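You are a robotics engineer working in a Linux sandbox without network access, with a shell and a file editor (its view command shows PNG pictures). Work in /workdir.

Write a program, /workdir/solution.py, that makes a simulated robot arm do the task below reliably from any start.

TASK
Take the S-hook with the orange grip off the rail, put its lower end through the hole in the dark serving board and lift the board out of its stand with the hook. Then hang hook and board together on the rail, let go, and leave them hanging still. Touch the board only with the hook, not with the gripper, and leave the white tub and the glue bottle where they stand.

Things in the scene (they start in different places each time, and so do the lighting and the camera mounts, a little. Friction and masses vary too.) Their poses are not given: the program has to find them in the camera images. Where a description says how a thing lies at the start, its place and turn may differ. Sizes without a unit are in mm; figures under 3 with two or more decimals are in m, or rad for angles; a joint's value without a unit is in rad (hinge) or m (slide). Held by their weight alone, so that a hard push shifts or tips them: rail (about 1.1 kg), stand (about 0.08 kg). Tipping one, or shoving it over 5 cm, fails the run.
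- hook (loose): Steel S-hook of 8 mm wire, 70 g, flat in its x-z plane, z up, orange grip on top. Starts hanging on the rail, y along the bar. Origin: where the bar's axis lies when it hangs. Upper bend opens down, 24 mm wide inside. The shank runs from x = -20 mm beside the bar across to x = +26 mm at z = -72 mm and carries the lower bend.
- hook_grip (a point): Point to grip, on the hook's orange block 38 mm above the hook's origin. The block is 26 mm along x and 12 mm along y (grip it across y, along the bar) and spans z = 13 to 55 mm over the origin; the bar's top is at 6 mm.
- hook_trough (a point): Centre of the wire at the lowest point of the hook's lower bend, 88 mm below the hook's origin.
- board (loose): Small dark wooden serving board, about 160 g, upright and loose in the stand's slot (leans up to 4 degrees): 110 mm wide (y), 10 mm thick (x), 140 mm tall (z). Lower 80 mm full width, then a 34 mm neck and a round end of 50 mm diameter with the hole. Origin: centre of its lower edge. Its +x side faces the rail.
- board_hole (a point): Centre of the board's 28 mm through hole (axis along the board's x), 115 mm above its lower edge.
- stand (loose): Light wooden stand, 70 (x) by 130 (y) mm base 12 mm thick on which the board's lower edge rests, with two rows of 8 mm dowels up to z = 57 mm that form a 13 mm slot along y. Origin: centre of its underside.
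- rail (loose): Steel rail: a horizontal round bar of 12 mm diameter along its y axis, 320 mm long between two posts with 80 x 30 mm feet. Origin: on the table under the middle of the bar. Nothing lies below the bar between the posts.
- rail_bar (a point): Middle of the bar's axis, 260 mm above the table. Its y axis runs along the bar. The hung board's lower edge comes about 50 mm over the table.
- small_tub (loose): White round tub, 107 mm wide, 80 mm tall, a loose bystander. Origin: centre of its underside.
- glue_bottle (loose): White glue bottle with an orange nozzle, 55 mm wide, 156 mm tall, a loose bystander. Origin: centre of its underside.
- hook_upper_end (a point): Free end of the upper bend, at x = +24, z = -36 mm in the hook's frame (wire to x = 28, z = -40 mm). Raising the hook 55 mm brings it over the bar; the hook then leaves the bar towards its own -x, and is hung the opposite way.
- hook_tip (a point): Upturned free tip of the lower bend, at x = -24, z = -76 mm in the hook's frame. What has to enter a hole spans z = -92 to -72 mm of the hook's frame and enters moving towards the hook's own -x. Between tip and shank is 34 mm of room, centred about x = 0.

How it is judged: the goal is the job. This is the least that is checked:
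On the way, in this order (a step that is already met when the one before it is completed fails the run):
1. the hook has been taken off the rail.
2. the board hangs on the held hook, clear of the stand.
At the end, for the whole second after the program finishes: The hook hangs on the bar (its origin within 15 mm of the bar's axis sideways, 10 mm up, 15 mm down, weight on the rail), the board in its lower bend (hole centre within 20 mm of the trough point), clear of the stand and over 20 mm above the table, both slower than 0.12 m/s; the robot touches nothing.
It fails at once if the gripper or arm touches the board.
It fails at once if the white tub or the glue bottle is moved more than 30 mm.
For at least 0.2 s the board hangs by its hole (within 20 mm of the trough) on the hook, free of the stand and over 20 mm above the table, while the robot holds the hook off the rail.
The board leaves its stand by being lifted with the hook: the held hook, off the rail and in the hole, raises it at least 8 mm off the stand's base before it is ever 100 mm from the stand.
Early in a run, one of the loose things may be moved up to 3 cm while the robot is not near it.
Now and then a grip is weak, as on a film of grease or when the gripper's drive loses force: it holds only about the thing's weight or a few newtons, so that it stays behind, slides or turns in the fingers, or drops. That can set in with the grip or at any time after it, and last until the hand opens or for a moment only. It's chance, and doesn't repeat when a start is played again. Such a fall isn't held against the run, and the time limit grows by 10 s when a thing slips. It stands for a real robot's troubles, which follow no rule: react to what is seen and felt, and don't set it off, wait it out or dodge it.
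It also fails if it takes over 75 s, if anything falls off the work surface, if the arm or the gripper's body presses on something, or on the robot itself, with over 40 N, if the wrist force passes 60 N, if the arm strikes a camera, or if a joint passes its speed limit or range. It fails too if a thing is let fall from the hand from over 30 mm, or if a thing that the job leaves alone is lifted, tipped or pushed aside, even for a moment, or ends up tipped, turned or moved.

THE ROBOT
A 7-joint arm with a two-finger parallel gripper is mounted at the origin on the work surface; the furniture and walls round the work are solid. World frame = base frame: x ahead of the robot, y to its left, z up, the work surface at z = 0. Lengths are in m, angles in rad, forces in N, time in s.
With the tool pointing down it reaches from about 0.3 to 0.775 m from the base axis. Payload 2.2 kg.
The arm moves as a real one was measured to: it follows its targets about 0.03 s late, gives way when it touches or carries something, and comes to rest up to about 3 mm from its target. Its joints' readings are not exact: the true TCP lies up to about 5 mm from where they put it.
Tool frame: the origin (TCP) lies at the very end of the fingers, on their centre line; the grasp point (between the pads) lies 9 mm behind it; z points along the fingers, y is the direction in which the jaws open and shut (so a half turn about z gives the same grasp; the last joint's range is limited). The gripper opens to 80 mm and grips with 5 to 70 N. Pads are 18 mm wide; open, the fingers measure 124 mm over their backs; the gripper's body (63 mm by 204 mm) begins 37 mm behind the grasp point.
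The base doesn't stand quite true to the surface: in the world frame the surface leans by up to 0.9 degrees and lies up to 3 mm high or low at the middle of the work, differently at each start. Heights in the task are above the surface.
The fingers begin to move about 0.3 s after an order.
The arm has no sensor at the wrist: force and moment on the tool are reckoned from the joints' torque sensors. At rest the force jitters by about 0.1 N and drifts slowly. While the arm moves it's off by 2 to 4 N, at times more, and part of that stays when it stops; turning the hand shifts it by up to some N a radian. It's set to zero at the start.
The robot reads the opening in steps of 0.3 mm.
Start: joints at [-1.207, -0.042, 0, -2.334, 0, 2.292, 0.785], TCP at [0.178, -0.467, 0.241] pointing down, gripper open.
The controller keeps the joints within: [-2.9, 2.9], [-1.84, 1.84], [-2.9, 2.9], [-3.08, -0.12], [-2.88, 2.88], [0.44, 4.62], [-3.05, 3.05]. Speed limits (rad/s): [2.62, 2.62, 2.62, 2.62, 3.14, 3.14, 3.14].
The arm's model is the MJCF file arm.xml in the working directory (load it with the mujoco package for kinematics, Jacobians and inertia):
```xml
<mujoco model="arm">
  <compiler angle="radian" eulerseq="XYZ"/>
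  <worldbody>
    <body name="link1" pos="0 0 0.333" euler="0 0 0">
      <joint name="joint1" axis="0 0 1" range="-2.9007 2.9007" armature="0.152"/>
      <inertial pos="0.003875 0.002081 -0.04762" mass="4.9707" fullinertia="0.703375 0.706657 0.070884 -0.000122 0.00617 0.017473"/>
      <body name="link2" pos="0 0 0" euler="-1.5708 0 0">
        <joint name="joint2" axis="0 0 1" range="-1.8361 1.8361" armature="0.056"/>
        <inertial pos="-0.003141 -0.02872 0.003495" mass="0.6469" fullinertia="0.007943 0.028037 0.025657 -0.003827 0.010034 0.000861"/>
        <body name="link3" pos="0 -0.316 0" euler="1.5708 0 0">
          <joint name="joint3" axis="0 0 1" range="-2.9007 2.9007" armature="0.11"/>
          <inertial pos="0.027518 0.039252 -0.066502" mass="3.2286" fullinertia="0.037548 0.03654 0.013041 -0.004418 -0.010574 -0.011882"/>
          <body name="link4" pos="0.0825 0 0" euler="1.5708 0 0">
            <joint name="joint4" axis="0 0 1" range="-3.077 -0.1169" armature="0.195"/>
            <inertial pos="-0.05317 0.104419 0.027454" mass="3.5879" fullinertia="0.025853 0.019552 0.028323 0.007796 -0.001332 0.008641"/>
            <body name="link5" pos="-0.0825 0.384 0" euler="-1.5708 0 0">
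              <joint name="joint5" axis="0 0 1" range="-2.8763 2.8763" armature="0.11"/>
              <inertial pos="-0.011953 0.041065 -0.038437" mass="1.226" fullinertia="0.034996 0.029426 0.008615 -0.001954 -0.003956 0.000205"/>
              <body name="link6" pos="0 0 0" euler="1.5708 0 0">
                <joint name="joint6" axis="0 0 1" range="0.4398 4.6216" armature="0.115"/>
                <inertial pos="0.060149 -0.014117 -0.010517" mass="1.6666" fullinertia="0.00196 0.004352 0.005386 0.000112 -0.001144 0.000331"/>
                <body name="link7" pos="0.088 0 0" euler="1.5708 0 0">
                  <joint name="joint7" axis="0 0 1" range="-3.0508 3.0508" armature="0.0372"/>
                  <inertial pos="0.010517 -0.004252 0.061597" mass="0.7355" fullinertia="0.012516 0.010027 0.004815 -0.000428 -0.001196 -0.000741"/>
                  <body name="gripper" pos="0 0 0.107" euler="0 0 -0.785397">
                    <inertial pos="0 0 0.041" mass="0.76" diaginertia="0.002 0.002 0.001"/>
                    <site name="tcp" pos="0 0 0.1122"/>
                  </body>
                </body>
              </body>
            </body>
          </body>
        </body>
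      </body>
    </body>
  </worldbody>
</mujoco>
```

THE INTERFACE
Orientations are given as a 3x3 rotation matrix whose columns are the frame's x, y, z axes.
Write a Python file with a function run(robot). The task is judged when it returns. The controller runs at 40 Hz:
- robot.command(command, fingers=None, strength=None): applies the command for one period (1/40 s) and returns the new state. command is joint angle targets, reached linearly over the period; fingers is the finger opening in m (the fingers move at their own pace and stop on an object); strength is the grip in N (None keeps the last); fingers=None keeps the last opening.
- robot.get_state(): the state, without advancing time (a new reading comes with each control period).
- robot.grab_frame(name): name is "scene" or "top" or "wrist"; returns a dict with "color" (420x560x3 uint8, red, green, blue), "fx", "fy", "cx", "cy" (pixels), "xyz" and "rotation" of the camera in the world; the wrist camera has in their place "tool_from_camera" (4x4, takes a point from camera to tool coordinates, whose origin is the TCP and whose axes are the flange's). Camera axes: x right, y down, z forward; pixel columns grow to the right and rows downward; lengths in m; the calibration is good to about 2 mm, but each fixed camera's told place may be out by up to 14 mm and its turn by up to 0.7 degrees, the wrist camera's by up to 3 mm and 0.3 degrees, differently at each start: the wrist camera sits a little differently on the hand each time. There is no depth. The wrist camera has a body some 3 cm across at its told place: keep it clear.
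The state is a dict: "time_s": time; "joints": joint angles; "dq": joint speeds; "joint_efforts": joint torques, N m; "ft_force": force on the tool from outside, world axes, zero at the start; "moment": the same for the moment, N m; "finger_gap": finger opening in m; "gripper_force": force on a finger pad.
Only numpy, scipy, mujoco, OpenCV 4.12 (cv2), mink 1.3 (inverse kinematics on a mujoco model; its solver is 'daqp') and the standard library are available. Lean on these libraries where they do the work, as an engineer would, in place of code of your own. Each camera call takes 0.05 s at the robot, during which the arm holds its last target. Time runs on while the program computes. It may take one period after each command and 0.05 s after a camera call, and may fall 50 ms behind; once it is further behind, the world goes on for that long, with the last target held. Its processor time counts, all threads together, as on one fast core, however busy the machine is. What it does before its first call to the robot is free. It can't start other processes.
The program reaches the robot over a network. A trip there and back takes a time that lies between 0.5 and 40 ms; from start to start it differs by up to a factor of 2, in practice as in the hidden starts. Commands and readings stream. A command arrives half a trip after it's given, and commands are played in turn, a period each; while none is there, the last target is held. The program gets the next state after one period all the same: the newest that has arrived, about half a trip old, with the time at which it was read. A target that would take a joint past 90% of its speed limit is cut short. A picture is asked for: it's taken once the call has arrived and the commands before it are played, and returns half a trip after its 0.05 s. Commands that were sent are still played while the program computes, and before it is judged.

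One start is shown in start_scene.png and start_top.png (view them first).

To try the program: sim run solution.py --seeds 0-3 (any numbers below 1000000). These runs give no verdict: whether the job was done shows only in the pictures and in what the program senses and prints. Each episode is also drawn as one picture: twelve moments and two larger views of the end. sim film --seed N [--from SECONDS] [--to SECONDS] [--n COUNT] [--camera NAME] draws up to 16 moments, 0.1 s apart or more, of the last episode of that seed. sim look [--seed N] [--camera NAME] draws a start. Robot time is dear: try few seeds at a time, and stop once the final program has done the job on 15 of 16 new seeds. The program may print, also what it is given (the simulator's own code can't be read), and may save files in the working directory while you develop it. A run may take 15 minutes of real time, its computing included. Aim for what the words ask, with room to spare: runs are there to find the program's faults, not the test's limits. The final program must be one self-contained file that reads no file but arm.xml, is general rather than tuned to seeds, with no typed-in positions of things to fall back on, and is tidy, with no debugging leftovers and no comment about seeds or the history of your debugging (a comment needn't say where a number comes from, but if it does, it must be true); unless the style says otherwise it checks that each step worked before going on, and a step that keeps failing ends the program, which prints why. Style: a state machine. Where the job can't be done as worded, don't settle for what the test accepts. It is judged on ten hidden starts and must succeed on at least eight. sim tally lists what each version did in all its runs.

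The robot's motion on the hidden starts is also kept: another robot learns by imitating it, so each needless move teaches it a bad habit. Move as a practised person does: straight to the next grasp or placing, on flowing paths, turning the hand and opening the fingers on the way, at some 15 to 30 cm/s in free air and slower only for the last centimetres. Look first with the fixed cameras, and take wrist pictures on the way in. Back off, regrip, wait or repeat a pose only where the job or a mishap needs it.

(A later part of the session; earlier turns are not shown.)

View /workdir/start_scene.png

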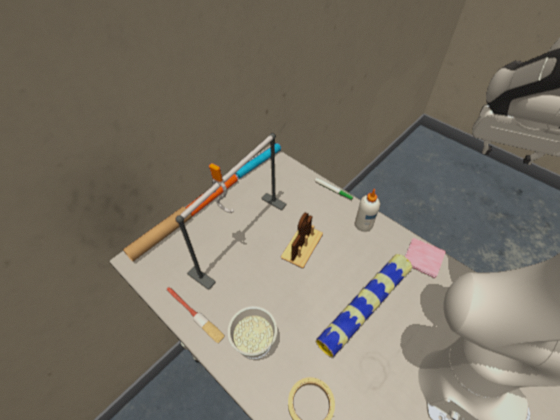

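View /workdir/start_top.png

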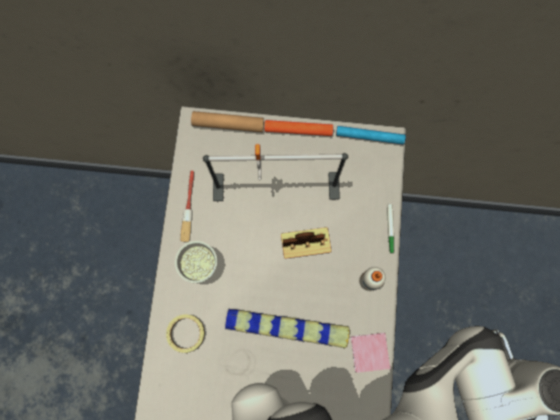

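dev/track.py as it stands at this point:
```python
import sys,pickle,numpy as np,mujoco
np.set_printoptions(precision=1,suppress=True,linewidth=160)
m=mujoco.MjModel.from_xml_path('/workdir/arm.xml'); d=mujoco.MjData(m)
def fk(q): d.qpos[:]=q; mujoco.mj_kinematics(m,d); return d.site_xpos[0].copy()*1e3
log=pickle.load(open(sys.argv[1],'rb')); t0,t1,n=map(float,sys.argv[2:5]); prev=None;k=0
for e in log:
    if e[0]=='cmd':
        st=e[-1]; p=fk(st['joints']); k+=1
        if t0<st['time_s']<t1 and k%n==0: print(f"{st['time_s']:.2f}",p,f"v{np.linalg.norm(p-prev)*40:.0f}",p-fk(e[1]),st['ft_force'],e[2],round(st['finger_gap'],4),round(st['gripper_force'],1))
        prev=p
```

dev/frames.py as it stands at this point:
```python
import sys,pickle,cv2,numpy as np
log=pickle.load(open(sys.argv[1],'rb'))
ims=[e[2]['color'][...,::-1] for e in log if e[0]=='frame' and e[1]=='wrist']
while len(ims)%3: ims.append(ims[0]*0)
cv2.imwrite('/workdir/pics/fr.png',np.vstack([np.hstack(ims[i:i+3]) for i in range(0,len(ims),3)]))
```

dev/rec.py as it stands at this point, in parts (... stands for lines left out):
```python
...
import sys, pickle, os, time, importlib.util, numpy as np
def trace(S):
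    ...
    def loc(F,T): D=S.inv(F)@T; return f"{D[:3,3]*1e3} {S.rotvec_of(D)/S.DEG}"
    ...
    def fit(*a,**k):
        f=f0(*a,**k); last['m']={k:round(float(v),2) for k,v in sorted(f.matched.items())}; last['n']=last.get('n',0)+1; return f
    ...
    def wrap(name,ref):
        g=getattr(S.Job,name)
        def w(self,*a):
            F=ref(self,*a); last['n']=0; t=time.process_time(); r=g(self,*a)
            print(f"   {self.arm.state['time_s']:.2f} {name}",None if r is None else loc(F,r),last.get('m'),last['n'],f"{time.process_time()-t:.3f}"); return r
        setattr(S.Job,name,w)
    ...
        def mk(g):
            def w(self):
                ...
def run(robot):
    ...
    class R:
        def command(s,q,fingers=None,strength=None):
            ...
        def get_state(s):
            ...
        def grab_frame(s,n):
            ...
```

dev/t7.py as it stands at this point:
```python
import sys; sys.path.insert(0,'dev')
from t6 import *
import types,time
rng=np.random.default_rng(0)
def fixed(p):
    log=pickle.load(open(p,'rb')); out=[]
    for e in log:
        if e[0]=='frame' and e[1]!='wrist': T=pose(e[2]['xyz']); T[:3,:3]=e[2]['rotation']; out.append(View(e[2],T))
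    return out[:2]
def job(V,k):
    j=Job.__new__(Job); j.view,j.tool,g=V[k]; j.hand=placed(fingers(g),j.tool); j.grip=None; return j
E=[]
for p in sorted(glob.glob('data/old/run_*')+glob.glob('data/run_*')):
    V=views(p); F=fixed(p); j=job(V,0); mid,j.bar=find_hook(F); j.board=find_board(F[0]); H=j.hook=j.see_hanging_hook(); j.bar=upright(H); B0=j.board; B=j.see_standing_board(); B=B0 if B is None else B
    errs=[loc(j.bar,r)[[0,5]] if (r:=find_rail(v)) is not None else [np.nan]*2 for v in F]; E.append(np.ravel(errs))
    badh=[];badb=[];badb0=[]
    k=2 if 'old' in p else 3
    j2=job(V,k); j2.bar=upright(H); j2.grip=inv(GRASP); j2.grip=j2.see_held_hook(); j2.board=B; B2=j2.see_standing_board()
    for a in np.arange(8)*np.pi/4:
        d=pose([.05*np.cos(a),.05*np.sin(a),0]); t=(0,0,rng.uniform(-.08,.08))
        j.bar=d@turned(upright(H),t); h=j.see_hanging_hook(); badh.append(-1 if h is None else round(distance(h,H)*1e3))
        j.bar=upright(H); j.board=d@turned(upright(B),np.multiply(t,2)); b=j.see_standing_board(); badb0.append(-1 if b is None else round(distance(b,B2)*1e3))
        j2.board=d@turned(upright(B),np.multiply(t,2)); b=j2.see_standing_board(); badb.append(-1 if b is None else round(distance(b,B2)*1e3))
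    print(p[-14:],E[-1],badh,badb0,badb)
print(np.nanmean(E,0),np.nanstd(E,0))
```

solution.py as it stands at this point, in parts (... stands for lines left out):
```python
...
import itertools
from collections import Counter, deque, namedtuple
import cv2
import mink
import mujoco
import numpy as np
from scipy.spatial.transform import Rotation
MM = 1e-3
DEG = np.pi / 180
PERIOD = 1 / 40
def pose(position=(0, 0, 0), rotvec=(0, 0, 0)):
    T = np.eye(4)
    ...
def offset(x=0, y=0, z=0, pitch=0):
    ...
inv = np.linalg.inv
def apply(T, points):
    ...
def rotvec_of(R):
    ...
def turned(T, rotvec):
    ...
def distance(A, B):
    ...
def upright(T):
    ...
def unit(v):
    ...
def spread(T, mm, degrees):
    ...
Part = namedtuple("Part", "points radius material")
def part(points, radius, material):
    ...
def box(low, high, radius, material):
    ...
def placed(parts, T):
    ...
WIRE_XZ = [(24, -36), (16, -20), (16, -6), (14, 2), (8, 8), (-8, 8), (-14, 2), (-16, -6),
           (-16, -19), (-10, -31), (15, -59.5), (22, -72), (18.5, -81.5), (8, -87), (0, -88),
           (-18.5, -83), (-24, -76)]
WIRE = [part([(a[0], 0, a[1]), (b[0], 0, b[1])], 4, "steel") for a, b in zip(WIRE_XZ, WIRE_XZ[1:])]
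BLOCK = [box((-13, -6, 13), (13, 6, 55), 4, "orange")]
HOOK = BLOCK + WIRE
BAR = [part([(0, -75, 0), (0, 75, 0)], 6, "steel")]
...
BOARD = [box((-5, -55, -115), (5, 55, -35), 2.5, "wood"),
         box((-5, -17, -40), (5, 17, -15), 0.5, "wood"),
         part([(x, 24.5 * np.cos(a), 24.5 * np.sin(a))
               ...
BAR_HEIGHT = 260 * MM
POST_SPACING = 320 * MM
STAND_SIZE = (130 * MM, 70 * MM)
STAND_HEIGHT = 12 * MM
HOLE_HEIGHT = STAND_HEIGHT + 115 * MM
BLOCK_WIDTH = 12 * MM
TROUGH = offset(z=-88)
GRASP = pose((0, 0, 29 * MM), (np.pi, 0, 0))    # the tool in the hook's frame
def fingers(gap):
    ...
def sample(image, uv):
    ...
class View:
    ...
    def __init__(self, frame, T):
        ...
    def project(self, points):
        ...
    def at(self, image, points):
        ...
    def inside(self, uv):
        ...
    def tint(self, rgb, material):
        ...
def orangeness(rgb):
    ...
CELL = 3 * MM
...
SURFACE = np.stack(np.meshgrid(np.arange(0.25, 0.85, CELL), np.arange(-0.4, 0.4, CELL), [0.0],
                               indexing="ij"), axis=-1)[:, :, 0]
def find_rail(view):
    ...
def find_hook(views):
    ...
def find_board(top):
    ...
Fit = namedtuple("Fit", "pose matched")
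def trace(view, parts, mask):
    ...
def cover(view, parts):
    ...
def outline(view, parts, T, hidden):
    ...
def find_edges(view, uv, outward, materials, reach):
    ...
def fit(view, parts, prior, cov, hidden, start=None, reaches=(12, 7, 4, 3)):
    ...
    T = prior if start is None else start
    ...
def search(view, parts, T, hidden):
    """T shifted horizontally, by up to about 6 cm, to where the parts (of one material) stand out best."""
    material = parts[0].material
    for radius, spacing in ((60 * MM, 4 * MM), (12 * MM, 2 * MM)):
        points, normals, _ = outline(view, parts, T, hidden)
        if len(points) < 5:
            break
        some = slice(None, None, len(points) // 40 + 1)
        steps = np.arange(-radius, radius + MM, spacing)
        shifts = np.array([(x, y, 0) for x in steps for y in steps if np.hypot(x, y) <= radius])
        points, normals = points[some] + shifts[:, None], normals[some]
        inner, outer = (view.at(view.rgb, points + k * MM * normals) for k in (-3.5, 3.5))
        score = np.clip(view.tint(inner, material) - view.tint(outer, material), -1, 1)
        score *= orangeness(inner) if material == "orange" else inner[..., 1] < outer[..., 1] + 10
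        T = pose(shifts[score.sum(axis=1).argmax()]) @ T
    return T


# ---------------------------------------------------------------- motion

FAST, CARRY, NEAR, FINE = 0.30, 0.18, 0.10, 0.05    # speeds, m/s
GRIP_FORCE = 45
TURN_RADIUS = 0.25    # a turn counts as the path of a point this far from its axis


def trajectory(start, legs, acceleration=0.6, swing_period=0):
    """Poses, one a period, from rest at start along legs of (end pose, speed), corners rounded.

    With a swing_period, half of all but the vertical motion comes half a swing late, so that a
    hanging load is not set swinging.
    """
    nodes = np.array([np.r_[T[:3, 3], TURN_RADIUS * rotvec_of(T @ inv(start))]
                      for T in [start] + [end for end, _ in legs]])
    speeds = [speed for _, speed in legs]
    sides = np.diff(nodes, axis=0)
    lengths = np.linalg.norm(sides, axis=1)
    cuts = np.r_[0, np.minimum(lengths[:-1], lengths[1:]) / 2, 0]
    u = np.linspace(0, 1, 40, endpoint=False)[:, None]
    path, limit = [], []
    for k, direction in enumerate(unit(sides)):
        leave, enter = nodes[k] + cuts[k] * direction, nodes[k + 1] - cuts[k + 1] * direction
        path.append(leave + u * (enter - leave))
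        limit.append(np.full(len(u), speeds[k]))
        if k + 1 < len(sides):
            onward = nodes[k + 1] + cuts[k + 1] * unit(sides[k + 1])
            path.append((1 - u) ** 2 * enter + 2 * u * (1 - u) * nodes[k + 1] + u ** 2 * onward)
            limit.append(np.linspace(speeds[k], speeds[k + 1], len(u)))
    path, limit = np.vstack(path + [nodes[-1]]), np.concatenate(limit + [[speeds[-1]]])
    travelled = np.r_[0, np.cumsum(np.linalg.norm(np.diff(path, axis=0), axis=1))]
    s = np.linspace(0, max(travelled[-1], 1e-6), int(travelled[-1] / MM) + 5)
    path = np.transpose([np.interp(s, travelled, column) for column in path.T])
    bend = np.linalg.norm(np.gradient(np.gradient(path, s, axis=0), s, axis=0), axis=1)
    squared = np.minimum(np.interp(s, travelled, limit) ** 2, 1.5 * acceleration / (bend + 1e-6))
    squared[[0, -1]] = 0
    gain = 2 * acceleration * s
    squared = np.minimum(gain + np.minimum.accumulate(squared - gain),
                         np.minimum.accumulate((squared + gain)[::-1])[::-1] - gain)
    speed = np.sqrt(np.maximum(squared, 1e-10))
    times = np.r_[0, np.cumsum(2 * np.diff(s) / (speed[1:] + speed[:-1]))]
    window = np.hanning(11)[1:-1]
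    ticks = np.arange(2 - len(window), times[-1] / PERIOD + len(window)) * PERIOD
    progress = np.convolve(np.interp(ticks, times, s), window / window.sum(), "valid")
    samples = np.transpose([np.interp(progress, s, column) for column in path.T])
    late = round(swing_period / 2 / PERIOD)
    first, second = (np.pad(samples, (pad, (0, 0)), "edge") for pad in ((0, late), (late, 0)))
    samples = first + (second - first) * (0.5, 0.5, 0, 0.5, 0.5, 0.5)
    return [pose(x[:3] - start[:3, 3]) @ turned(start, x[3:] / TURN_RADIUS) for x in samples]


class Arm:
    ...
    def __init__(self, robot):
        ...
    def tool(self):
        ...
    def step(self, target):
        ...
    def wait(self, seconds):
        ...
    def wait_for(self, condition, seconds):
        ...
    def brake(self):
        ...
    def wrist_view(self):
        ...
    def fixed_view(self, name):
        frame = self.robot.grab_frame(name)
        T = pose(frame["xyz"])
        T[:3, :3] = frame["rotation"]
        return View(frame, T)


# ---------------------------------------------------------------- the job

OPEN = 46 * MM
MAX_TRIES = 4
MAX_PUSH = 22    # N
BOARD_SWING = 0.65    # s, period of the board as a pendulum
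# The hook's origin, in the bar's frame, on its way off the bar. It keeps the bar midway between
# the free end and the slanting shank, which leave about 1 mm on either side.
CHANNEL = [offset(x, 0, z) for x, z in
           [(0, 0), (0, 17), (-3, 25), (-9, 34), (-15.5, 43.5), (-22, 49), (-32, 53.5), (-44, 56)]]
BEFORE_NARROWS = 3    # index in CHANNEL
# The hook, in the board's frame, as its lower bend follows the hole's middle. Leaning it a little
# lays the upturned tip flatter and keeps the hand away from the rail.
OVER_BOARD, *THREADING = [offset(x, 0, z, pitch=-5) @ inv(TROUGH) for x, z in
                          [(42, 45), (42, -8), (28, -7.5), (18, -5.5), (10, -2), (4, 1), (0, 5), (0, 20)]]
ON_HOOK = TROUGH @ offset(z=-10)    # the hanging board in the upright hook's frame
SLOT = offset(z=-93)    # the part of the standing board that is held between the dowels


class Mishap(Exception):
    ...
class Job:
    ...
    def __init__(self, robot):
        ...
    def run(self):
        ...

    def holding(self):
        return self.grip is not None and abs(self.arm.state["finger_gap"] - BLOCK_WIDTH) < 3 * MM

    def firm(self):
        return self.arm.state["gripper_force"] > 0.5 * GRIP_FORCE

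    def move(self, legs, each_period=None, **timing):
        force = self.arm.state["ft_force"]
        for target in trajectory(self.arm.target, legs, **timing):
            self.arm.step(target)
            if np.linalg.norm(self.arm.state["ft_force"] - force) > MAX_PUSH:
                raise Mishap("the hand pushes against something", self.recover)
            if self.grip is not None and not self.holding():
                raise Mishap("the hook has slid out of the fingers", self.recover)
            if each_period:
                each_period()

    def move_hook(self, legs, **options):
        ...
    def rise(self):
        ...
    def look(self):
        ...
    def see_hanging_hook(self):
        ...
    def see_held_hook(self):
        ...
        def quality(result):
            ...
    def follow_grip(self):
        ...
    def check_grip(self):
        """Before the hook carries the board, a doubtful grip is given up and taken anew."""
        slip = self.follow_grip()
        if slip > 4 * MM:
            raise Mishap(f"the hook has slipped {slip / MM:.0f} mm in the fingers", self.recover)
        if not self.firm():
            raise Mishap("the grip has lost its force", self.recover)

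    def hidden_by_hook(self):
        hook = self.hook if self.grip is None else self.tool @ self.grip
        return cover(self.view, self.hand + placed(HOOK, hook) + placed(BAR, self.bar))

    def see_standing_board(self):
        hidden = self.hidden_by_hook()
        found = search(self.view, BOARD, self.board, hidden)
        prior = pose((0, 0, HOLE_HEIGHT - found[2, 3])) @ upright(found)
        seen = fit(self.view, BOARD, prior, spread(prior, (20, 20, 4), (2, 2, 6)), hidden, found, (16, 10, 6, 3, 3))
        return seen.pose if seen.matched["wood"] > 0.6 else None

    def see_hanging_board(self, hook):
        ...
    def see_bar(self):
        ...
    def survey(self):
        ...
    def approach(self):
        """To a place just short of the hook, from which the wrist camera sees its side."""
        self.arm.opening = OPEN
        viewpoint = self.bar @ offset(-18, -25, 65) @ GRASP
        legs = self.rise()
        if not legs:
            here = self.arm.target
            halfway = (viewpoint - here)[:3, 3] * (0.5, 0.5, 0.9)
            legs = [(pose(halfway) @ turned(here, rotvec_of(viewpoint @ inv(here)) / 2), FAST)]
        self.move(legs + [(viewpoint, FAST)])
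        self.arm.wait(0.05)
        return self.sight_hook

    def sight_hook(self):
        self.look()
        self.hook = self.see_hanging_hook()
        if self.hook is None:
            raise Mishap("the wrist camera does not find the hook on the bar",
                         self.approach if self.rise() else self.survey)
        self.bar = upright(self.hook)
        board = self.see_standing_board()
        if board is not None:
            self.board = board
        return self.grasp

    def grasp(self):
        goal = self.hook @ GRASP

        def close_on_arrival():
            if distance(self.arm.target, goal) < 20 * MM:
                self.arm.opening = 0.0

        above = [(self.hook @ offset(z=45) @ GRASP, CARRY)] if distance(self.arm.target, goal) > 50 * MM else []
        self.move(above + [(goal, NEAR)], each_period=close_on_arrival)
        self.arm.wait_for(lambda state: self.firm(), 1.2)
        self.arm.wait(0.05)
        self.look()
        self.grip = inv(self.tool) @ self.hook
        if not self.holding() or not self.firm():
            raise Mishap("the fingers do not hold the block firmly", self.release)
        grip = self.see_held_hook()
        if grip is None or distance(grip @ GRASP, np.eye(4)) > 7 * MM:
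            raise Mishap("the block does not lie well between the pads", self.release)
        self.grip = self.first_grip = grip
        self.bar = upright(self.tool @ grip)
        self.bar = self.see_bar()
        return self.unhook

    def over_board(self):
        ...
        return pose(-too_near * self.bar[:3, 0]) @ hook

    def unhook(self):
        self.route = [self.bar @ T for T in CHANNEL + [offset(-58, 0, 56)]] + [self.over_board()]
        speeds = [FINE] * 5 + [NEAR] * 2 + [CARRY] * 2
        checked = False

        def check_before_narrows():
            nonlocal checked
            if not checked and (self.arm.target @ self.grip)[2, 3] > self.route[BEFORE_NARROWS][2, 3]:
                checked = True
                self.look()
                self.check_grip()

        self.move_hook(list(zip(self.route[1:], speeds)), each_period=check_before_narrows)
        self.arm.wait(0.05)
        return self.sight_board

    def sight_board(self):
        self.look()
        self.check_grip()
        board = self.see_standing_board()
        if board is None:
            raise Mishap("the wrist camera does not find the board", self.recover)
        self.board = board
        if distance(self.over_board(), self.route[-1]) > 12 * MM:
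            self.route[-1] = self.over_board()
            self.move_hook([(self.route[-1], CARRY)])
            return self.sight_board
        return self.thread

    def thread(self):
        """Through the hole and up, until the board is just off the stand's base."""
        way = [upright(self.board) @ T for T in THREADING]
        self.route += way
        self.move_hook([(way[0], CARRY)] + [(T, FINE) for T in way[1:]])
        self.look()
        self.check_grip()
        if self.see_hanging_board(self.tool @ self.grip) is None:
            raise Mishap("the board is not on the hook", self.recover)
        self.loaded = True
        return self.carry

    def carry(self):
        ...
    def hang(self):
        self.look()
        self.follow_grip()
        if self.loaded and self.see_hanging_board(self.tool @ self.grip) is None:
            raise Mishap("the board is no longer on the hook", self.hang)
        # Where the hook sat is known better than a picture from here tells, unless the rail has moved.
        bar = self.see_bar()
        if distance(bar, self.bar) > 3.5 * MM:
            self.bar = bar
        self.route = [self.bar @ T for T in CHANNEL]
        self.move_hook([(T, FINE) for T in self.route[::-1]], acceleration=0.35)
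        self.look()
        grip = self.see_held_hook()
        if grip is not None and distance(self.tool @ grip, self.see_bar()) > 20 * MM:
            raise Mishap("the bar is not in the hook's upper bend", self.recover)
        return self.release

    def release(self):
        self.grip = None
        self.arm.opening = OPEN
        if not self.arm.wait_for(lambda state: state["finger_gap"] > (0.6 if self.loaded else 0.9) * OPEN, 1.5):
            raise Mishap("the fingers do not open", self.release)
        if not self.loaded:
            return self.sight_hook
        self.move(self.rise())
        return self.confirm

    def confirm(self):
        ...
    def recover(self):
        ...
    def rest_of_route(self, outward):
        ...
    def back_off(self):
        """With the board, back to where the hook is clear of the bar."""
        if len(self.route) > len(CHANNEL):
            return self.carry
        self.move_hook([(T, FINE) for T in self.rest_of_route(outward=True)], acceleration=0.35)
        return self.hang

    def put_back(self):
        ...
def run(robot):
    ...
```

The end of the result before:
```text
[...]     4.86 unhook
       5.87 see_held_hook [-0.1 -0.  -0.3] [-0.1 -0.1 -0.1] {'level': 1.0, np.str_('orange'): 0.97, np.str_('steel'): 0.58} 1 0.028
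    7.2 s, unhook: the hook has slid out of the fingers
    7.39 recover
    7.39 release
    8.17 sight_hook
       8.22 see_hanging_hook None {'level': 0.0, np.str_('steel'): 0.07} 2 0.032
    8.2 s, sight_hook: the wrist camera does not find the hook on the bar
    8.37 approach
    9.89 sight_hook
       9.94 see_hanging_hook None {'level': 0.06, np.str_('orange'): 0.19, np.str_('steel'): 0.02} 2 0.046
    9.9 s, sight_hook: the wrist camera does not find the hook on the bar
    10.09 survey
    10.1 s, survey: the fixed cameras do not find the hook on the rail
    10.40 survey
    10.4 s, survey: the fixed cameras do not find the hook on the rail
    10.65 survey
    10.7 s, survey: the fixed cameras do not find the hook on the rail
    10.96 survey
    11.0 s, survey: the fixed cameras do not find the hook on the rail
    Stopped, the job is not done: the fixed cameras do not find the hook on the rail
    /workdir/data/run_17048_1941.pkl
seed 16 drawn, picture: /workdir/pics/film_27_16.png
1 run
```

```bash
cd /workdir; python dev/track.py data/run_17006_1908.pkl 4.4 12.2 3; python dev/frames.py data/run_17006_1908.pkl
```

View /workdir/pics/film_27_16.png

```text
4.43 [ 614.  -101.2  287.2] v2 [ 0.5 -0.5 -0.9] [-3.6 -0.3  0.9] 0.0 0.0179 0.1
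4.51 [ 613.9 -101.2  287.2] v2 [ 0.5 -0.6 -0.8] [-3.   2.   2.4] 0.0 0.0117 44.7
4.63 [ 613.9 -101.1  287.2] v0 [ 0.7 -0.5 -0.7] [-3.7 -0.5  1.5] 0.0 0.0117 44.7
4.71 [ 613.9 -101.1  287.2] v1 [ 0.8 -0.6 -0.8] [-3.6 -0.4  1.3] 0.014 0.0117 44.7
4.78 [ 613.9 -101.1  287.5] v7 [ 1.  -0.6 -1.9] [-3.3 -0.1 -0.3] 0.014 0.0117 44.7
4.86 [ 613.8 -100.8  288.6] v25 [ 1.  -0.4 -3.6] [-1.4  0.8 -1.2] 0.014 0.0117 44.7
4.93 [ 614.  -100.5  292.1] v56 [ 1.4 -0.1 -3.3] [-1.1  0.   1. ] 0.014 0.0117 44.7
5.01 [ 613.6 -100.3  296.8] v64 [ 1.2  0.1 -1.7] [-1.6  0.6  1.1] 0.014 0.0135 0.0
5.08 [ 612.9 -100.3  300.8] v47 [ 0.5  0.1 -0.5] [-1.9 -1.   2.1] 0.014 0.0138 0.0
5.16 [ 612.7 -100.4  303.3] v27 [ 0.5  0.1 -1. ] [-1.5 -0.3  1. ] 0.014 0.014 0.0
5.23 [ 612.4 -100.4  305.2] v27 [ 1.1 -0.1 -2.4] [-2.2 -0.2 -0.2] 0.014 0.014 0.0
5.31 [ 611.9 -100.2  308. ] v44 [ 2.  -0.2 -3.1] [-1.5  0.1 -0.3] 0.014 0.014 0.0
5.38 [610.3 -99.9 311.8] v60 [ 2.2 -0.3 -2.7] [-2.1 -1.4  0.2] 0.014 0.014 0.0
5.46 [608.1 -99.5 315.8] v60 [ 2.  -0.3 -1.9] [-1.7 -0.6  0.7] 0.0 0.014 0.0
5.53 [605.9 -99.1 319.2] v51 [ 1.8 -0.3 -1.5] [-2.   0.8  1.1] 0.0 0.014 0.0
5.86 [603.  -98.5 321. ] v3 [ 0.4 -0.1 -2.1] [-2.8 -0.3  0.4] 0.0 0.0055 0.0
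5.93 [603.  -98.5 321.8] v14 [ 0.7 -0.2 -2.2] [-2.3 -1.4 -0. ] 0.0 0.001 0.0
6.01 [603.  -98.4 323. ] v14 [ 0.8 -0.1 -1.3] [-2.   0.2  0.5] 0.046 0.0005 0.0
6.08 [602.7 -98.4 323.4] v4 [ 0.6 -0.1 -1. ] [-2.6  0.2  1. ] 0.046 0.0005 0.0
6.16 [602.6 -98.3 323.3] v1 [ 0.4 -0.  -1.1] [-2.4  0.5  1.1] 0.046 0.0005 0.0
6.23 [602.6 -98.3 323.3] v1 [ 0.4 -0.  -1.2] [-2.4  0.7  1.1] 0.046 0.0005 0.0
6.31 [602.6 -98.4 323.3] v0 [ 0.4 -0.1 -1.3] [-2.3  0.7  1.3] 0.046 0.0026 0.0
6.38 [602.6 -98.4 323.3] v1 [ 0.4 -0.1 -1.4] [-2.3  0.7  1. ] 0.046 0.0088 0.0
6.46 [602.6 -98.4 323.3] v1 [ 0.3 -0.1 -1.5] [-2.3  0.8  0.9] 0.046 0.0161 0.0
6.53 [602.6 -98.3 323.3] v1 [ 0.3 -0.1 -1.6] [-2.3  0.7  0.9] 0.046 0.0237 0.0
6.61 [602.6 -98.3 323.3] v0 [ 0.3 -0.1 -1.6] [-2.1  0.7  1. ] 0.046 0.0312 0.0
6.68 [602.6 -98.3 323.3] v1 [ 0.3 -0.1 -1.7] [-2.2  0.7  0.9] 0.046 0.0385 0.0
6.81 [602.6 -98.4 323.4] v3 [ 0.3 -0.1 -1.7] [-2.  1.  1.] 0.046 0.0455 0.0
6.88 [602.6 -98.4 323.4] v1 [ 0.2 -0.1 -1.4] [-2.   0.9  1.4] 0.046 0.0458 0.0
6.96 [602.3 -98.3 323.2] v9 [-0.7 -0.   0.1] [-1.6  0.7  1.6] 0.046 0.046 0.0
7.03 [602.1 -98.2 321.3] v38 [-2.4  0.   2.6] [-1.4 -0.1  2.7] 0.046 0.046 0.0
7.11 [603.1 -98.2 315.7] v95 [-3.5 -0.   3.3] [-3.2 -0.2  2.7] 0.046 0.046 0.0
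7.18 [606.  -98.4 307.1] v129 [-2.9 -0.3  1.3] [-2.2  0.3  2. ] 0.046 0.046 0.0
7.26 [609.3 -98.4 298.6] v113 [-1.7 -0.5 -1. ] [-1.4 -0.2  0.6] 0.0 0.046 0.0
7.33 [611.7 -98.3 292.5] v74 [-1.  -0.5 -1.8] [-2.9  0.4  1.1] 0.0 0.046 0.0
7.41 [613.1 -98.1 289.1] v39 [-0.6 -0.4 -1.8] [-2.1  0.1  1.2] 0.0 0.046 0.0
7.48 [613.9 -98.  287.7] v13 [-0.2 -0.4 -1.9] [-2.2 -0.3  1.7] 0.0 0.046 0.0
7.56 [614.  -98.  287.7] v3 [-0.1 -0.4 -1.5] [-2.7  0.7  2.8] 0.0 0.0419 0.0
7.63 [614.  -97.9 287.8] v1 [-0.  -0.3 -1.1] [-2.3  0.7  2.7] 0.0 0.0351 0.0
7.71 [613.9 -97.9 287.8] v2 [-0.1 -0.2 -0.8] [-2.6  0.4  2.5] 0.0 0.0278 0.0
7.78 [613.9 -97.8 287.8] v1 [-0.1 -0.2 -0.6] [-2.7  0.5  2.2] 0.0 0.0203 0.0
7.86 [613.8 -97.9 287.7] v2 [-0.2 -0.3 -0.3] [-2.4  0.1  2.4] 0.0 0.0127 0.0
7.93 [613.9 -97.8 287.8] v1 [-0.1 -0.2 -0.1] [-2.4  0.9  3.2] 0.0 0.0117 44.8
8.07 [613.9 -97.8 287.8] v0 [-0.1 -0.2  0.1] [-2.2  1.1  2.3] 0.0 0.0117 33.7
8.14 [613.8 -97.8 287.7] v0 [-0.  -0.2 -0.6] [-2.1  0.4  2.4] 0.0 0.012 4.5
8.22 [614.2 -97.9 288. ] v12 [ 0.5 -0.3 -2.4] [-2.4  0.7  1.6] 0.0 0.012 3.7
8.29 [615.  -98.  289.9] v36 [ 1.7 -0.5 -3.3] [-1.4  0.6  1. ] 0.0 0.012 3.7
8.37 [614.6 -97.8 293.7] v56 [ 1.8 -0.5 -2.5] [-1.9 -0.4  0.6] 0.0 0.012 3.7
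8.44 [613.2 -97.5 297.7] v55 [ 0.9 -0.3 -1.2] [-2.2 -1.  -0.1] 0.0 0.012 3.7
8.52 [612.5 -97.1 300.8] v36 [ 0.4 -0.  -0.6] [-1.6 -0.2  0.6] 0.0 0.012 3.7
8.59 [612.5 -97.2 302.7] v23 [ 0.7 -0.1 -1.5] [-1.8  1.   0. ] 0.0 0.012 3.7
8.67 [612.1 -97.2 304.7] v31 [ 1.2 -0.4 -2.9] [-2.2  0.4 -0.3] 0.0 0.012 3.7
8.74 [611.3 -97.  307.9] v51 [ 1.8 -0.5 -3.3] [-1.  -0.1 -0.3] 0.0 0.012 3.7
8.82 [609.8 -96.7 312. ] v62 [ 2.  -0.5 -2.6] [-2.3  0.5 -0.2] 0.0 0.0117 3.7
8.89 [607.6 -96.2 316. ] v58 [ 1.7 -0.5 -1.6] [-2.2  0.2  0.5] 0.0 0.0036 0.0
8.97 [605.9 -95.8 318.8] v35 [ 0.8 -0.3  0. ] [-1.4 -0.5  1.1] 0.0 0.0008 0.0
9.04 [605.2 -95.7 319.2] v8 [ 0.1 -0.2  0.5] [-1.8 -0.4  2. ] 0.046 0.0005 0.0
9.12 [604.7 -95.6 318.2] v15 [-0.5 -0.1 -0.5] [-1.  -0.4  1.1] 0.046 0.0005 0.0
9.19 [604.7 -95.7 317.8] v2 [-0.8 -0.1 -0.9] [-1.2 -0.3  1.4] 0.046 0.0005 0.0
9.27 [604.9 -95.7 317.9] v3 [-0.7 -0.1 -1. ] [-1.1 -0.5  1.5] 0.046 0.0005 0.0
9.34 [605.  -95.7 318. ] v1 [-0.8 -0.1 -1.1] [-1.5 -0.4  1.1] 0.046 0.0013 0.0
9.42 [605.  -95.7 318.1] v3 [-0.9 -0.2 -1.1] [-1.7 -0.2  1.4] 0.046 0.0068 0.0
9.49 [605.2 -95.7 318.3] v4 [-0.9 -0.2 -1. ] [-1.8 -0.5  1.5] 0.046 0.0138 0.0
9.57 [605.2 -95.7 318.4] v1 [-0.9 -0.2 -0.9] [-1.5 -0.2  1.4] 0.046 0.0211 0.0
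9.64 [605.3 -95.8 318.5] v1 [-0.9 -0.2 -0.9] [-1.6 -0.2  1.1] 0.046 0.0286 0.0
9.72 [605.3 -95.7 318.5] v1 [-0.9 -0.1 -0.9] [-1.9 -0.3  0.9] 0.046 0.0361 0.0
9.79 [605.4 -95.8 318.6] v2 [-1.  -0.2 -0.8] [-2.1 -0.3  1.1] 0.046 0.0432 0.0
9.92 [605.4 -95.7 318.6] v1 [-1.  -0.2 -0.7] [-2.2 -0.   0.9] 0.046 0.0458 0.0
9.99 [605.4 -95.7 318.4] v7 [-1.4 -0.2  0.2] [-2.1 -0.2  2.3] 0.046 0.046 0.0
10.07 [605.6 -95.7 316.6] v35 [-2.2 -0.3  2.1] [-2.6  1.2  4. ] 0.046 0.046 0.0
10.14 [606.3 -95.7 311.7] v82 [-3.2 -0.5  3.2] [-3.6  1.1  3.3] 0.046 0.046 0.0
10.22 [608.3 -95.6 304. ] v117 [-3.3 -0.7  2.2] [-2.8 -0.2  2.8] 0.0 0.046 0.0
10.29 [611.1 -95.4 295.5] v116 [-2.3 -0.7 -0.1] [-2.8 -0.2  0.5] 0.0 0.046 0.0
10.37 [613.3 -95.3 289.1] v75 [-1.2 -0.8 -2.2] [-2.3 -0.1  0. ] 0.0 0.046 0.0
10.44 [614.5 -95.2 286.6] v19 [-0.4 -0.9 -3.2] [-2.   0.3 -0.1] 0.0 0.046 0.0
10.52 [615.  -95.1 287.3] v18 [ 0.2 -0.9 -2.2] [-3.  -0.3  1. ] 0.0 0.0439 0.0
10.59 [615.2 -95.  288.3] v9 [ 0.5 -0.9 -1.1] [-1.7  0.1  1.4] 0.0 0.0374 0.0
10.67 [614.7 -94.9 288.2] v6 [ 0.3 -0.9 -0.9] [-1.7 -0.4  0.6] 0.0 0.0302 0.0
10.74 [614.6 -94.9 288.1] v2 [ 0.3 -0.8 -0.8] [-1.8 -0.5  0.5] 0.0 0.0229 0.0
10.82 [614.5 -94.8 287.9] v3 [ 0.3 -0.8 -0.7] [-2.4 -0.1  0.5] 0.0 0.0153 0.0
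10.89 [614.4 -94.7 287.9] v5 [ 0.3 -0.7 -0.6] [-2.   0.3  2.1] 0.0 0.0117 44.8
11.02 [614.5 -94.6 287.9] v2 [ 0.4 -0.6 -0.4] [-2.6 -0.3  2.2] 0.0 0.0117 44.8
11.09 [614.4 -94.6 287.8] v1 [ 0.5 -0.5 -0.8] [-2.7 -0.4  1.6] 0.0 0.012 6.0
11.17 [614.4 -94.6 288.1] v8 [ 0.7 -0.6 -2.4] [-2.7 -0.5  0.6] 0.0 0.012 2.6
11.24 [614.8 -94.6 290.1] v38 [ 1.2 -0.7 -3.4] [-1.5 -1.3  0.7] 0.0 0.012 2.5
11.32 [614.8 -94.5 294. ] v57 [ 1.5 -0.8 -2.5] [-1.  -0.8  0.7] 0.0 0.012 2.5
11.39 [613.9 -94.3 298.3] v55 [ 0.8 -0.6 -1.2] [-2.1 -1.4  0.7] 0.0 0.012 2.5
11.47 [613.3 -94.  301.4] v36 [ 0.3 -0.4 -0.8] [-1.6 -0.7  1.3] 0.0 0.012 2.5
11.54 [613.3 -93.9 303.6] v27 [ 0.6 -0.5 -1.7] [-2.1  0.1 -0.4] 0.0 0.012 2.5
11.62 [612.9 -93.8 305.8] v35 [ 1.3 -0.6 -2.9] [-2.   0.1  0.7] 0.0 0.012 2.5
11.69 [612.2 -93.6 309.2] v51 [ 2.  -0.7 -3.1] [-1.4 -0.2 -0.3] 0.0 0.012 2.5
11.77 [610.3 -93.3 313.1] v61 [ 2.  -0.7 -2.5] [-0.8 -0.6 -0.1] 0.0 0.0117 2.4
11.84 [608.2 -92.9 316.9] v55 [ 1.4 -0.7 -1.2] [-1.5  0.5  0.7] 0.0 0.0026 0.0
11.92 [606.8 -92.6 319.2] v24 [ 0.4 -0.4  0.5] [-2.1 -0.4  1.6] 0.0 0.0005 0.0
11.99 [606.3 -92.4 319. ] v14 [-0.2 -0.2  0.4] [-2.4 -0.4  1.4] 0.046 0.0005 0.0
12.07 [605.9 -92.4 317.9] v12 [-0.7 -0.2 -0.7] [-2.6  0.3  0.4] 0.046 0.0005 0.0
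12.14 [606.  -92.4 317.7] v3 [-0.8 -0.2 -1. ] [-2.9 -0.5  1.3] 0.046 0.0005 0.0
```

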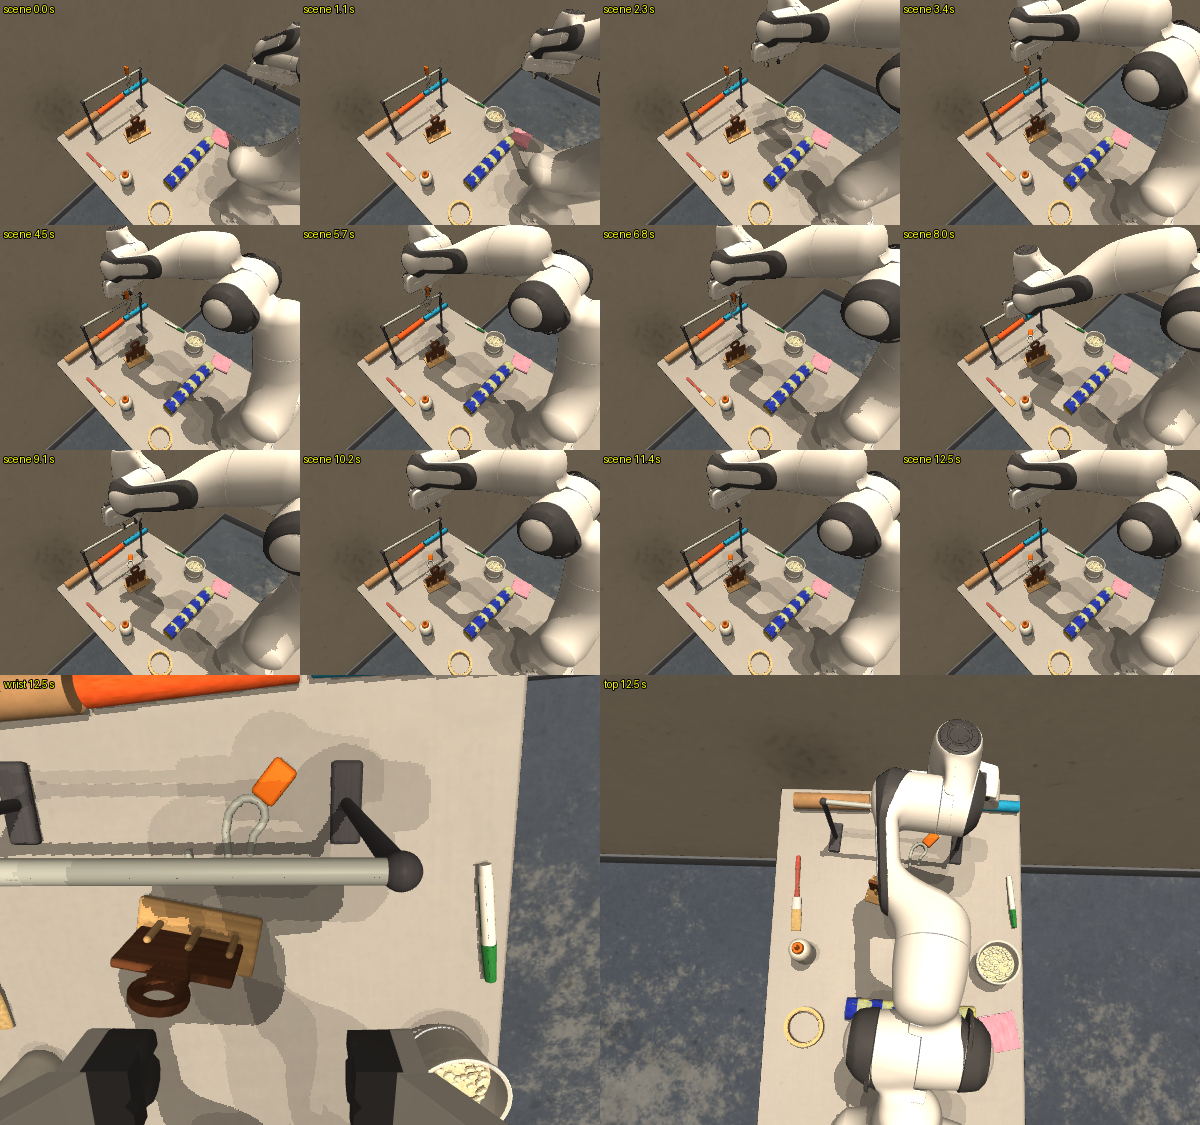

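```bash
cd /workdir; python - <<'E'
s=open('solution.py').read()
def rep(a,b,n=1):
    global s
    assert s.count(a)>=1,a
    s=s.replace(a,b)
rep("        points, normals, _ = outline(view, parts, T, hidden)\n        if len(points) < 5:\n            break","        points, normals, _ = outline(view, parts, T, np.zeros_like(hidden))\n        if len(points) < 5:\n            break")
rep("        T = pose(shifts[score.sum","        score *= view.at(hidden, points) == 0\n        T = pose(shifts[score.sum")
rep("FAST, CARRY, NEAR, FINE = 0.30, 0.18, 0.10, 0.05","FAST, CARRY, NEAR, FINE = 0.30, 0.22, 0.10, 0.06")
rep("def trajectory(start, legs, acceleration=0.6, swing_period=0):","def trajectory(start, legs, swing_period=0):")
rep("1.5 * acceleration / (bend","ACCELERATION / (bend"); rep("gain = 2 * acceleration * s","gain = 2 * ACCELERATION * s")
rep("GRIP_FORCE = 45\n","ACCELERATION = 1.0    # m/s^2, before smoothing\nSMOOTHING = 15    # periods: about one cycle of the arm's own wobble\nGRIP_FORCE = 45    # N\n")
rep('''    window = np.hanning(11)[1:-1]
    ticks = np.arange(2 - len(window), times[-1] / PERIOD + len(window)) * PERIOD
    progress = np.convolve(np.interp(ticks, times, s), window / window.sum(), "valid")
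''','''    ticks = np.arange(2 - SMOOTHING, times[-1] / PERIOD + SMOOTHING) * PERIOD
    progress = np.convolve(np.interp(ticks, times, s), np.ones(SMOOTHING) / SMOOTHING, "valid")
''')
rep(", acceleration=0.35","")
rep("each_period=None, **timing):","each_period=None, swing_period=0):"); rep("legs, **timing)","legs, swing_period)")
rep("[(42, 45), (42, -8), (28, -7.5)","[(42, 45), (42, 25), (42, -8), (28, -7.5)")
rep("self.move_hook([(way[0], CARRY)] + [(T, FINE) for T in way[1:]])","self.move_hook([(T, CARRY) for T in way[:2]] + [(T, FINE) for T in way[2:]], each_period=self.feel_grip)")
rep("self.route[-1]) > 12 * MM","self.route[-1]) > 30 * MM")
rep("MAX_TRIES = 4","MAX_TRIES = 5")
rep('''        if not self.firm():
            raise Mishap("the grip has lost its force", self.recover)
''','')
rep('''    def move(self, legs,''','''    def feel_grip(self):
        if not self.firm():
            raise Mishap("the grip has lost its force", self.recover)

    def move(self, legs,''')
rep('''        def check_before_narrows():
            nonlocal checked
''','''        def watch():
            nonlocal checked
            self.feel_grip()
''')
rep("each_period=check_before_narrows","each_period=watch")
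rep("def see_standing_board(self):","def see_standing_board(self, least_match):")
rep('''seen.matched["wood"] > 0.6 else None''','''seen.matched["wood"] > least_match else None''')
rep('''        board = self.see_standing_board()
        if board is not None:''','''        board = self.see_standing_board(least_match=0.8)
        if board is not None:''')
rep("board = self.see_standing_board()","board = self.see_standing_board(least_match=0.6)")
rep("        self.arm.wait(0.05)\n        return self.sight_hook","        return self.sight_hook")
rep("        self.arm.wait(0.05)\n        return self.sight_board","        return self.sight_board")
open('solution.py','w').write(s)
r=open('dev/rec.py').read()
r=r.replace("{k:round(float","{str(k):round(float").replace("def w(self,*a):","def w(self,*a,**k):").replace("r=g(self,*a)","r=g(self,*a,**k)")
open('dev/rec.py','w').write(r)
E
sed -i 's/j.see_standing_board()/j.see_standing_board(.8)/g; s/j2.see_standing_board()/j2.see_standing_board(.6)/g' dev/t7.py; mkdir -p data/inj; mv data/run_17006* data/run_17048* data/inj; python dev/t7.py;  sim run dev/rec.py --seeds 17-18
```

```text
16004_1387.pkl [-16.7  -0.3  -5.2  -0.7] [0, 0, 0, 0, 0, 1, 1, 0] [2, 2, 2, 2, 2, 2, 2, 2] [0, 0, 0, 0, 0, 0, 0, 0]
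16115_1472.pkl [-10.3  -0.1  -0.2   0.4] [0, 0, 0, 0, 0, 0, 0, 0] [1, 1, 1, 1, 1, 1, 1, 1] [0, 0, 0, 0, 0, 0, 0, 0]
16118_1475.pkl [-8.5  0.2  6.   0.2] [0, 0, 0, 0, 0, 0, 0, 0] [2, 2, 2, 2, 2, 2, 2, 2] [0, 0, 0, 0, 0, 0, 0, 0]
16118_1478.pkl [  1.9   0.7 -18.7  -1.2] [0, 0, 0, 0, 0, 0, 0, 1] [2, 2, 3, 3, 2, 2, 2, 2] [0, 0, 0, 0, 0, 0, 0, 0]
16121_1470.pkl [-23.2  -0.5 -11.5   0.8] [0, 0, 0, 0, 0, 0, 0, 0] [-1, -1, -1, -1, -1, -1, -1, -1] [0, 0, 0, 0, 0, 0, 0, 0]
16165_1505.pkl [-5.5 -0.   7.   0. ] [0, 0, 0, 0, 0, 0, 0, 0] [1, 1, 1, 1, 1, 1, 1, 1] [0, 0, 0, 0, 0, 0, 0, 0]
16171_1508.pkl [  6.    0.  -15.5  -1.3] [0, 0, 0, 0, 1, 0, 0, 0] [-1, -1, -1, -1, -1, 2, 2, -1] [0, 0, 0, 0, 0, 0, 0, 0]
16585_1642.pkl [-10.8  -0.8  -6.6  -0.2] [0, 0, 0, 0, 0, 0, 0, 0] [2, 2, 2, 2, 2, 2, 2, 2] [0, 0, 0, 0, 0, 0, 0, 0]
16587_1643.pkl [-22.4   0.5 -11.9   1.2] [0, 0, 0, 0, 0, 0, 0, 0] [1, 1, 1, 1, 1, 1, 1, 1] [0, 0, 0, 0, 0, 0, 0, 0]
16639_1693.pkl [-5.  -0.2 -4.8  0.2] [2, 1, 1, 1, 1, 1, 1, 1] [2, 2, 2, 2, 2, 2, 2, 2] [0, 0, 0, 0, 0, 0, 0, 0]
16710_1736.pkl [  5.6   0.4 -16.2  -0.2] [0, 0, 0, 0, 0, 0, 0, 0] [3, 2, 2, 2, 2, 3, 3, 2] [0, 0, 0, 0, 0, 0, 0, 0]
16772_1755.pkl [-1.6  1.  -2.8 -0.3] [0, 0, 0, 0, 0, 0, 0, 0] [-1, -1, 1, 1, -1, 1, 1, 1] [0, 0, 0, 0, 0, 0, 0, 0]
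[-7.5  0.1 -6.7 -0.1] [9.4 0.5 8.  0.7]
seed 17: ran (15.89 s, 0.45 s of it while the program computed)
  peaks (forces smoothed over 0.04 s; joint_speed as a share of its limit): {'wrist_N': 4.17, 'joint_speed': 0.41}
  printed:
    0.00 survey
    0.00 approach
    3.13 sight_hook
       3.18 see_hanging_hook [14.1 -9.   0.4] [0.4 2.2 2.1] {'level': 0.81, 'orange': 1.0, 'steel': 0.72} 2 0.036
       3.18 see_standing_board [24.5  3.5 -0.5] [ 0.3 -0.3  0.7] {'level': 0.93, 'wood': 0.93} 1 0.024
    3.18 grasp
       4.74 see_held_hook [-1.   0.1  1.1] [-0.2 -0.3  0.1] {'level': 0.87, 'orange': 0.95, 'steel': 0.69} 1 0.022
       4.74 see_bar [ 0.2  0.  -0. ] [0.  0.  0.2] {'level': 0.83, 'steel': 0.81} 1 0.008
    4.74 unhook
       5.67 see_held_hook [-0.1  0.  -0.4] [-0.1 -0.2 -0.1] {'level': 0.93, 'orange': 0.97, 'steel': 0.6} 1 0.028
    7.09 sight_board
       7.14 see_held_hook [-0.   0.1 -0. ] [ 0.  -0.1 -0.2] {'level': 1.0, 'orange': 1.0, 'steel': 0.81} 1 0.032
       7.14 see_standing_board [-0.7 -0.2  0.7] [ 0.1 -0.2 -0.5] {'level': 0.89, 'wood': 0.9} 1 0.028
    7.14 thread
       9.00 see_held_hook [ 0.   0.  -0.2] [-0.  -0.3 -0. ] {'level': 0.93, 'orange': 0.97, 'steel': 0.7} 1 0.022
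       9.00 see_hanging_board [-2.3 -0.4 -0.3] [ 1.8 -1.3  0.3] {'level': 0.91, 'wood': 0.93} 1 0.016
    9.00 carry
    11.03 hang
       11.07 see_held_hook [-0.2  0.1 -0.3] [ 0.   0.  -0.1] {'level': 1.0, 'orange': 1.0, 'steel': 0.72} 1 0.024
       11.07 see_hanging_board [ 0.7 -0.6 -1.1] [ 1.2 -1.   0.8] {'level': 0.98, 'wood': 0.99} 1 0.012
       11.07 see_bar [1. 0. 0.] [ 0.   0.  -0.3] {'level': 0.83, 'steel': 0.8} 1 0.008
       12.88 see_held_hook [-0.2  0.1 -0.4] [-0. -0.  0.] {'level': 1.0, 'orange': 1.0, 'steel': 0.71} 1 0.036
       12.88 see_bar [-0.1  0.   0. ] [ 0.  0. -0.] {'level': 0.83, 'steel': 0.81} 1 0.012
    12.88 release
    14.25 confirm
       14.30 see_hanging_hook [ 0.5  0.1 -1. ] [ 0.7  0.4 -0.4] {'level': 0.83, 'orange': 1.0, 'steel': 0.75} 2 0.026
       14.30 see_hanging_board [ 1.3 -0.9 -0.5] [ 1.5 -0.6  1. ] {'level': 1.0, 'wood': 1.0} 1 0.012
       14.46 see_hanging_hook [ 0.6  0.1 -0.4] [ 0.7  0.3 -0.4] {'level': 0.84, 'orange': 1.0, 'steel': 0.76} 2 0.038
       14.46 see_hanging_board [ 1.3 -0.8 -0.2] [ 1.6 -0.6  1.1] {'level': 1.0, 'wood': 1.0} 1 0.016
    14.5 s: hook and board hang still on the rail
    /workdir/data/run_17165_2014.pkl
seed 18: ran (30.56 s, 0.31 s of it while the program computed)
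  peaks (forces smoothed over 0.04 s; joint_speed as a share of its limit): {'wrist_N': 3.34, 'joint_speed': 0.3}
  printed:
    0.00 survey
    0.00 approach
    3.27 sight_hook
       3.33 see_hanging_hook [ 1.2 -0.9  3.4] [0.2 1.7 0.4] {'level': 0.79, 'orange': 0.98, 'steel': 0.68} 2 0.035
       3.33 see_standing_board [-5.3  0.3  0.2] [-0.5 -0.9  0. ] {'level': 0.9, 'wood': 0.93} 1 0.020
    3.33 grasp
       4.81 see_held_hook [-1.  -0.6  1.5] [-0.   0.1  0.1] {'level': 0.71, 'orange': 1.0, 'steel': 0.64} 1 0.028
       4.81 see_bar [ 0.5  0.  -0. ] [0.  0.  0.1] {'level': 0.9, 'steel': 0.88} 1 0.012
    4.81 unhook
    4.9 s, unhook: the grip has lost its force
    5.06 recover
    5.06 put_back
       5.11 see_held_hook [-0.1 -0.2  0.2] [-0.1  0.4  0.1] {'level': 0.73, 'orange': 1.0, 'steel': 0.6} 1 0.020
    5.66 release
    6.31 sight_hook
       6.36 see_hanging_hook [-0.8  0.2 -1.3] [ 0.6  0.2 -0.3] {'level': 0.82, 'orange': 1.0, 'steel': 0.74} 2 0.056
       6.36 see_standing_board None {'level': 0.58, 'wood': 0.65} 1 0.036
    6.36 grasp
       7.24 see_held_hook [ 0.5 -0.5  1.3] [-0.1  0.6  0.1] {'level': 0.6, 'orange': 1.0, 'steel': 0.65} 1 0.032
       7.24 see_bar [ 0.3  0.  -0. ] [0.  0.  0.2] {'level': 0.88, 'steel': 0.86} 1 0.012
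    7.24 unhook
       8.12 see_held_hook [ 0.  -0.1  0.4] [-0.1  0.5 -0. ] {'level': 0.71, 'orange': 1.0, 'steel': 0.46} 1 0.031
    10.07 sight_board
       10.12 see_held_hook [ 0.1 -0.1  0.5] [-0.   0.3 -0.1] {'level': 0.64, 'orange': 1.0, 'steel': 0.71} 1 0.032
       10.12 see_standing_board [-0.4 -2.4  1.2] [ 0.  -0.1 -0.2] {'level': 0.89, 'wood': 0.83} 1 0.036
    10.12 thread
       11.92 see_held_hook [-1.5 -0.1 -0.4] [-0.   2.6 -0. ] {'level': 0.93, 'orange': 1.0, 'steel': 0.63} 1 0.024
    11.9 s, thread: the hook has slipped 5 mm in the fingers
    12.07 recover
    12.07 put_back
       12.12 see_held_hook [-0.1  0.  -0.3] [-0. -0.  0.] {'level': 0.93, 'orange': 1.0, 'steel': 0.65} 1 0.032
    15.20 hang
       15.25 see_held_hook [-0.1 -0.  -0.5] [-0.1 -0.3  0. ] {'level': 0.64, 'orange': 1.0, 'steel': 0.66} 1 0.031
       15.25 see_bar [0.7 0.  0. ] [ 0.   0.  -0.2] {'level': 0.74, 'steel': 0.71} 1 0.008
       17.05 see_held_hook [-0.3  0.  -0.8] [-0.1 -0.1  0.1] {'level': 0.57, 'orange': 1.0, 'steel': 0.58} 1 0.026
       17.05 see_bar [ 0. -0. -0.] [ 0.   0.  -0.1] {'level': 0.85, 'steel': 0.83} 1 0.008
    17.05 release
    17.70 sight_hook
       17.75 see_hanging_hook [-0.2  0.2 -0.3] [ 0.7 -0.2 -0.4] {'level': 0.75, 'orange': 1.0, 'steel': 0.68} 2 0.028
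       17.75 see_standing_board None {'level': 0.89, 'wood': 0.57} 1 0.020
    17.75 grasp
       18.57 see_held_hook [-0.2 -0.2  0.6] [-0.2  1.5  0.3] {'level': 0.73, 'orange': 1.0, 'steel': 0.6} 1 0.032
       18.57 see_bar [ 0.5  0.  -0. ] [0.  0.  0.1] {'level': 0.95, 'steel': 0.93} 1 0.012
    18.57 unhook
       19.48 see_held_hook [ 0.  -0.  -0.1] [-0.1 -0.2 -0. ] {'level': 0.67, 'orange': 1.0, 'steel': 0.46} 1 0.016
    21.40 sight_board
       21.45 see_held_hook [0.4 0.  0.3] [ 0.  -0.5 -0.2] {'level': 0.75, 'orange': 1.0, 'steel': 0.72} 1 0.027
       21.45 see_standing_board [ 0.5  0.6 -0.5] [ 0.1 -0.   0. ] {'level': 0.79, 'wood': 0.84} 1 0.024
    21.45 thread
       23.28 see_held_hook [0.2 0.  0.2] [ 0.  -0.3  0.1] {'level': 0.8, 'orange': 1.0, 'steel': 0.57} 1 0.024
       23.28 see_hanging_board [-2.  -0.7  0.1] [ 1.3 -1.  -0. ] {'level': 0.86, 'wood': 0.89} 1 0.020
    23.28 carry
    25.73 hang
       25.78 see_held_hook [ 0.2 -0.   0.1] [ 0.  -0.4  0. ] {'level': 1.0, 'orange': 1.0, 'steel': 0.72} 1 0.016
       25.78 see_hanging_board [-1.  -0.8 -0.1] [ 1.8  1.5 -2.9] {'level': 0.98, 'wood': 0.99} 1 0.012
       25.78 see_bar [ 0.9 -0.  -0. ] [ 0.   0.  -0.3] {'level': 0.69, 'steel': 0.66} 1 0.008
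       27.58 see_held_hook [ 0.3 -0.   0.3] [ 0.  -0.3  0.1] {'level': 0.87, 'orange': 1.0, 'steel': 0.61} 1 0.024
       27.58 see_bar [ 0.1  0.  -0. ] [0. 0. 0.] {'level': 0.86, 'steel': 0.84} 1 0.004
    27.58 release
    28.96 confirm
       29.01 see_hanging_hook [ 0.   0.2 -1.6] [ 0.6 -3.2 -0.3] {'level': 0.82, 'orange': 1.0, 'steel': 0.73} 2 0.030
       29.01 see_hanging_board [-1.4 -1.   1.3] [ 1.8 -0.5 -2. ] {'level': 0.96, 'wood': 0.95} 1 0.012
       29.16 see_hanging_hook [ 0.3  0.1 -0.8] [ 0.7 -2.5 -0.3] {'level': 0.86, 'orange': 1.0, 'steel': 0.73} 2 0.044
       29.16 see_hanging_board [-1.1 -1.   0.5] [ 1.9 -0.1 -2. ] {'level': 0.96, 'wood': 0.95} 1 0.016
    29.2 s: hook and board hang still on the rail
    /workdir/data/run_17187_2015.pkl
seed 17 drawn, picture: /workdir/pics/film_29_17.png
seed 18 drawn, picture: /workdir/pics/film_29_18.png
2 run
```

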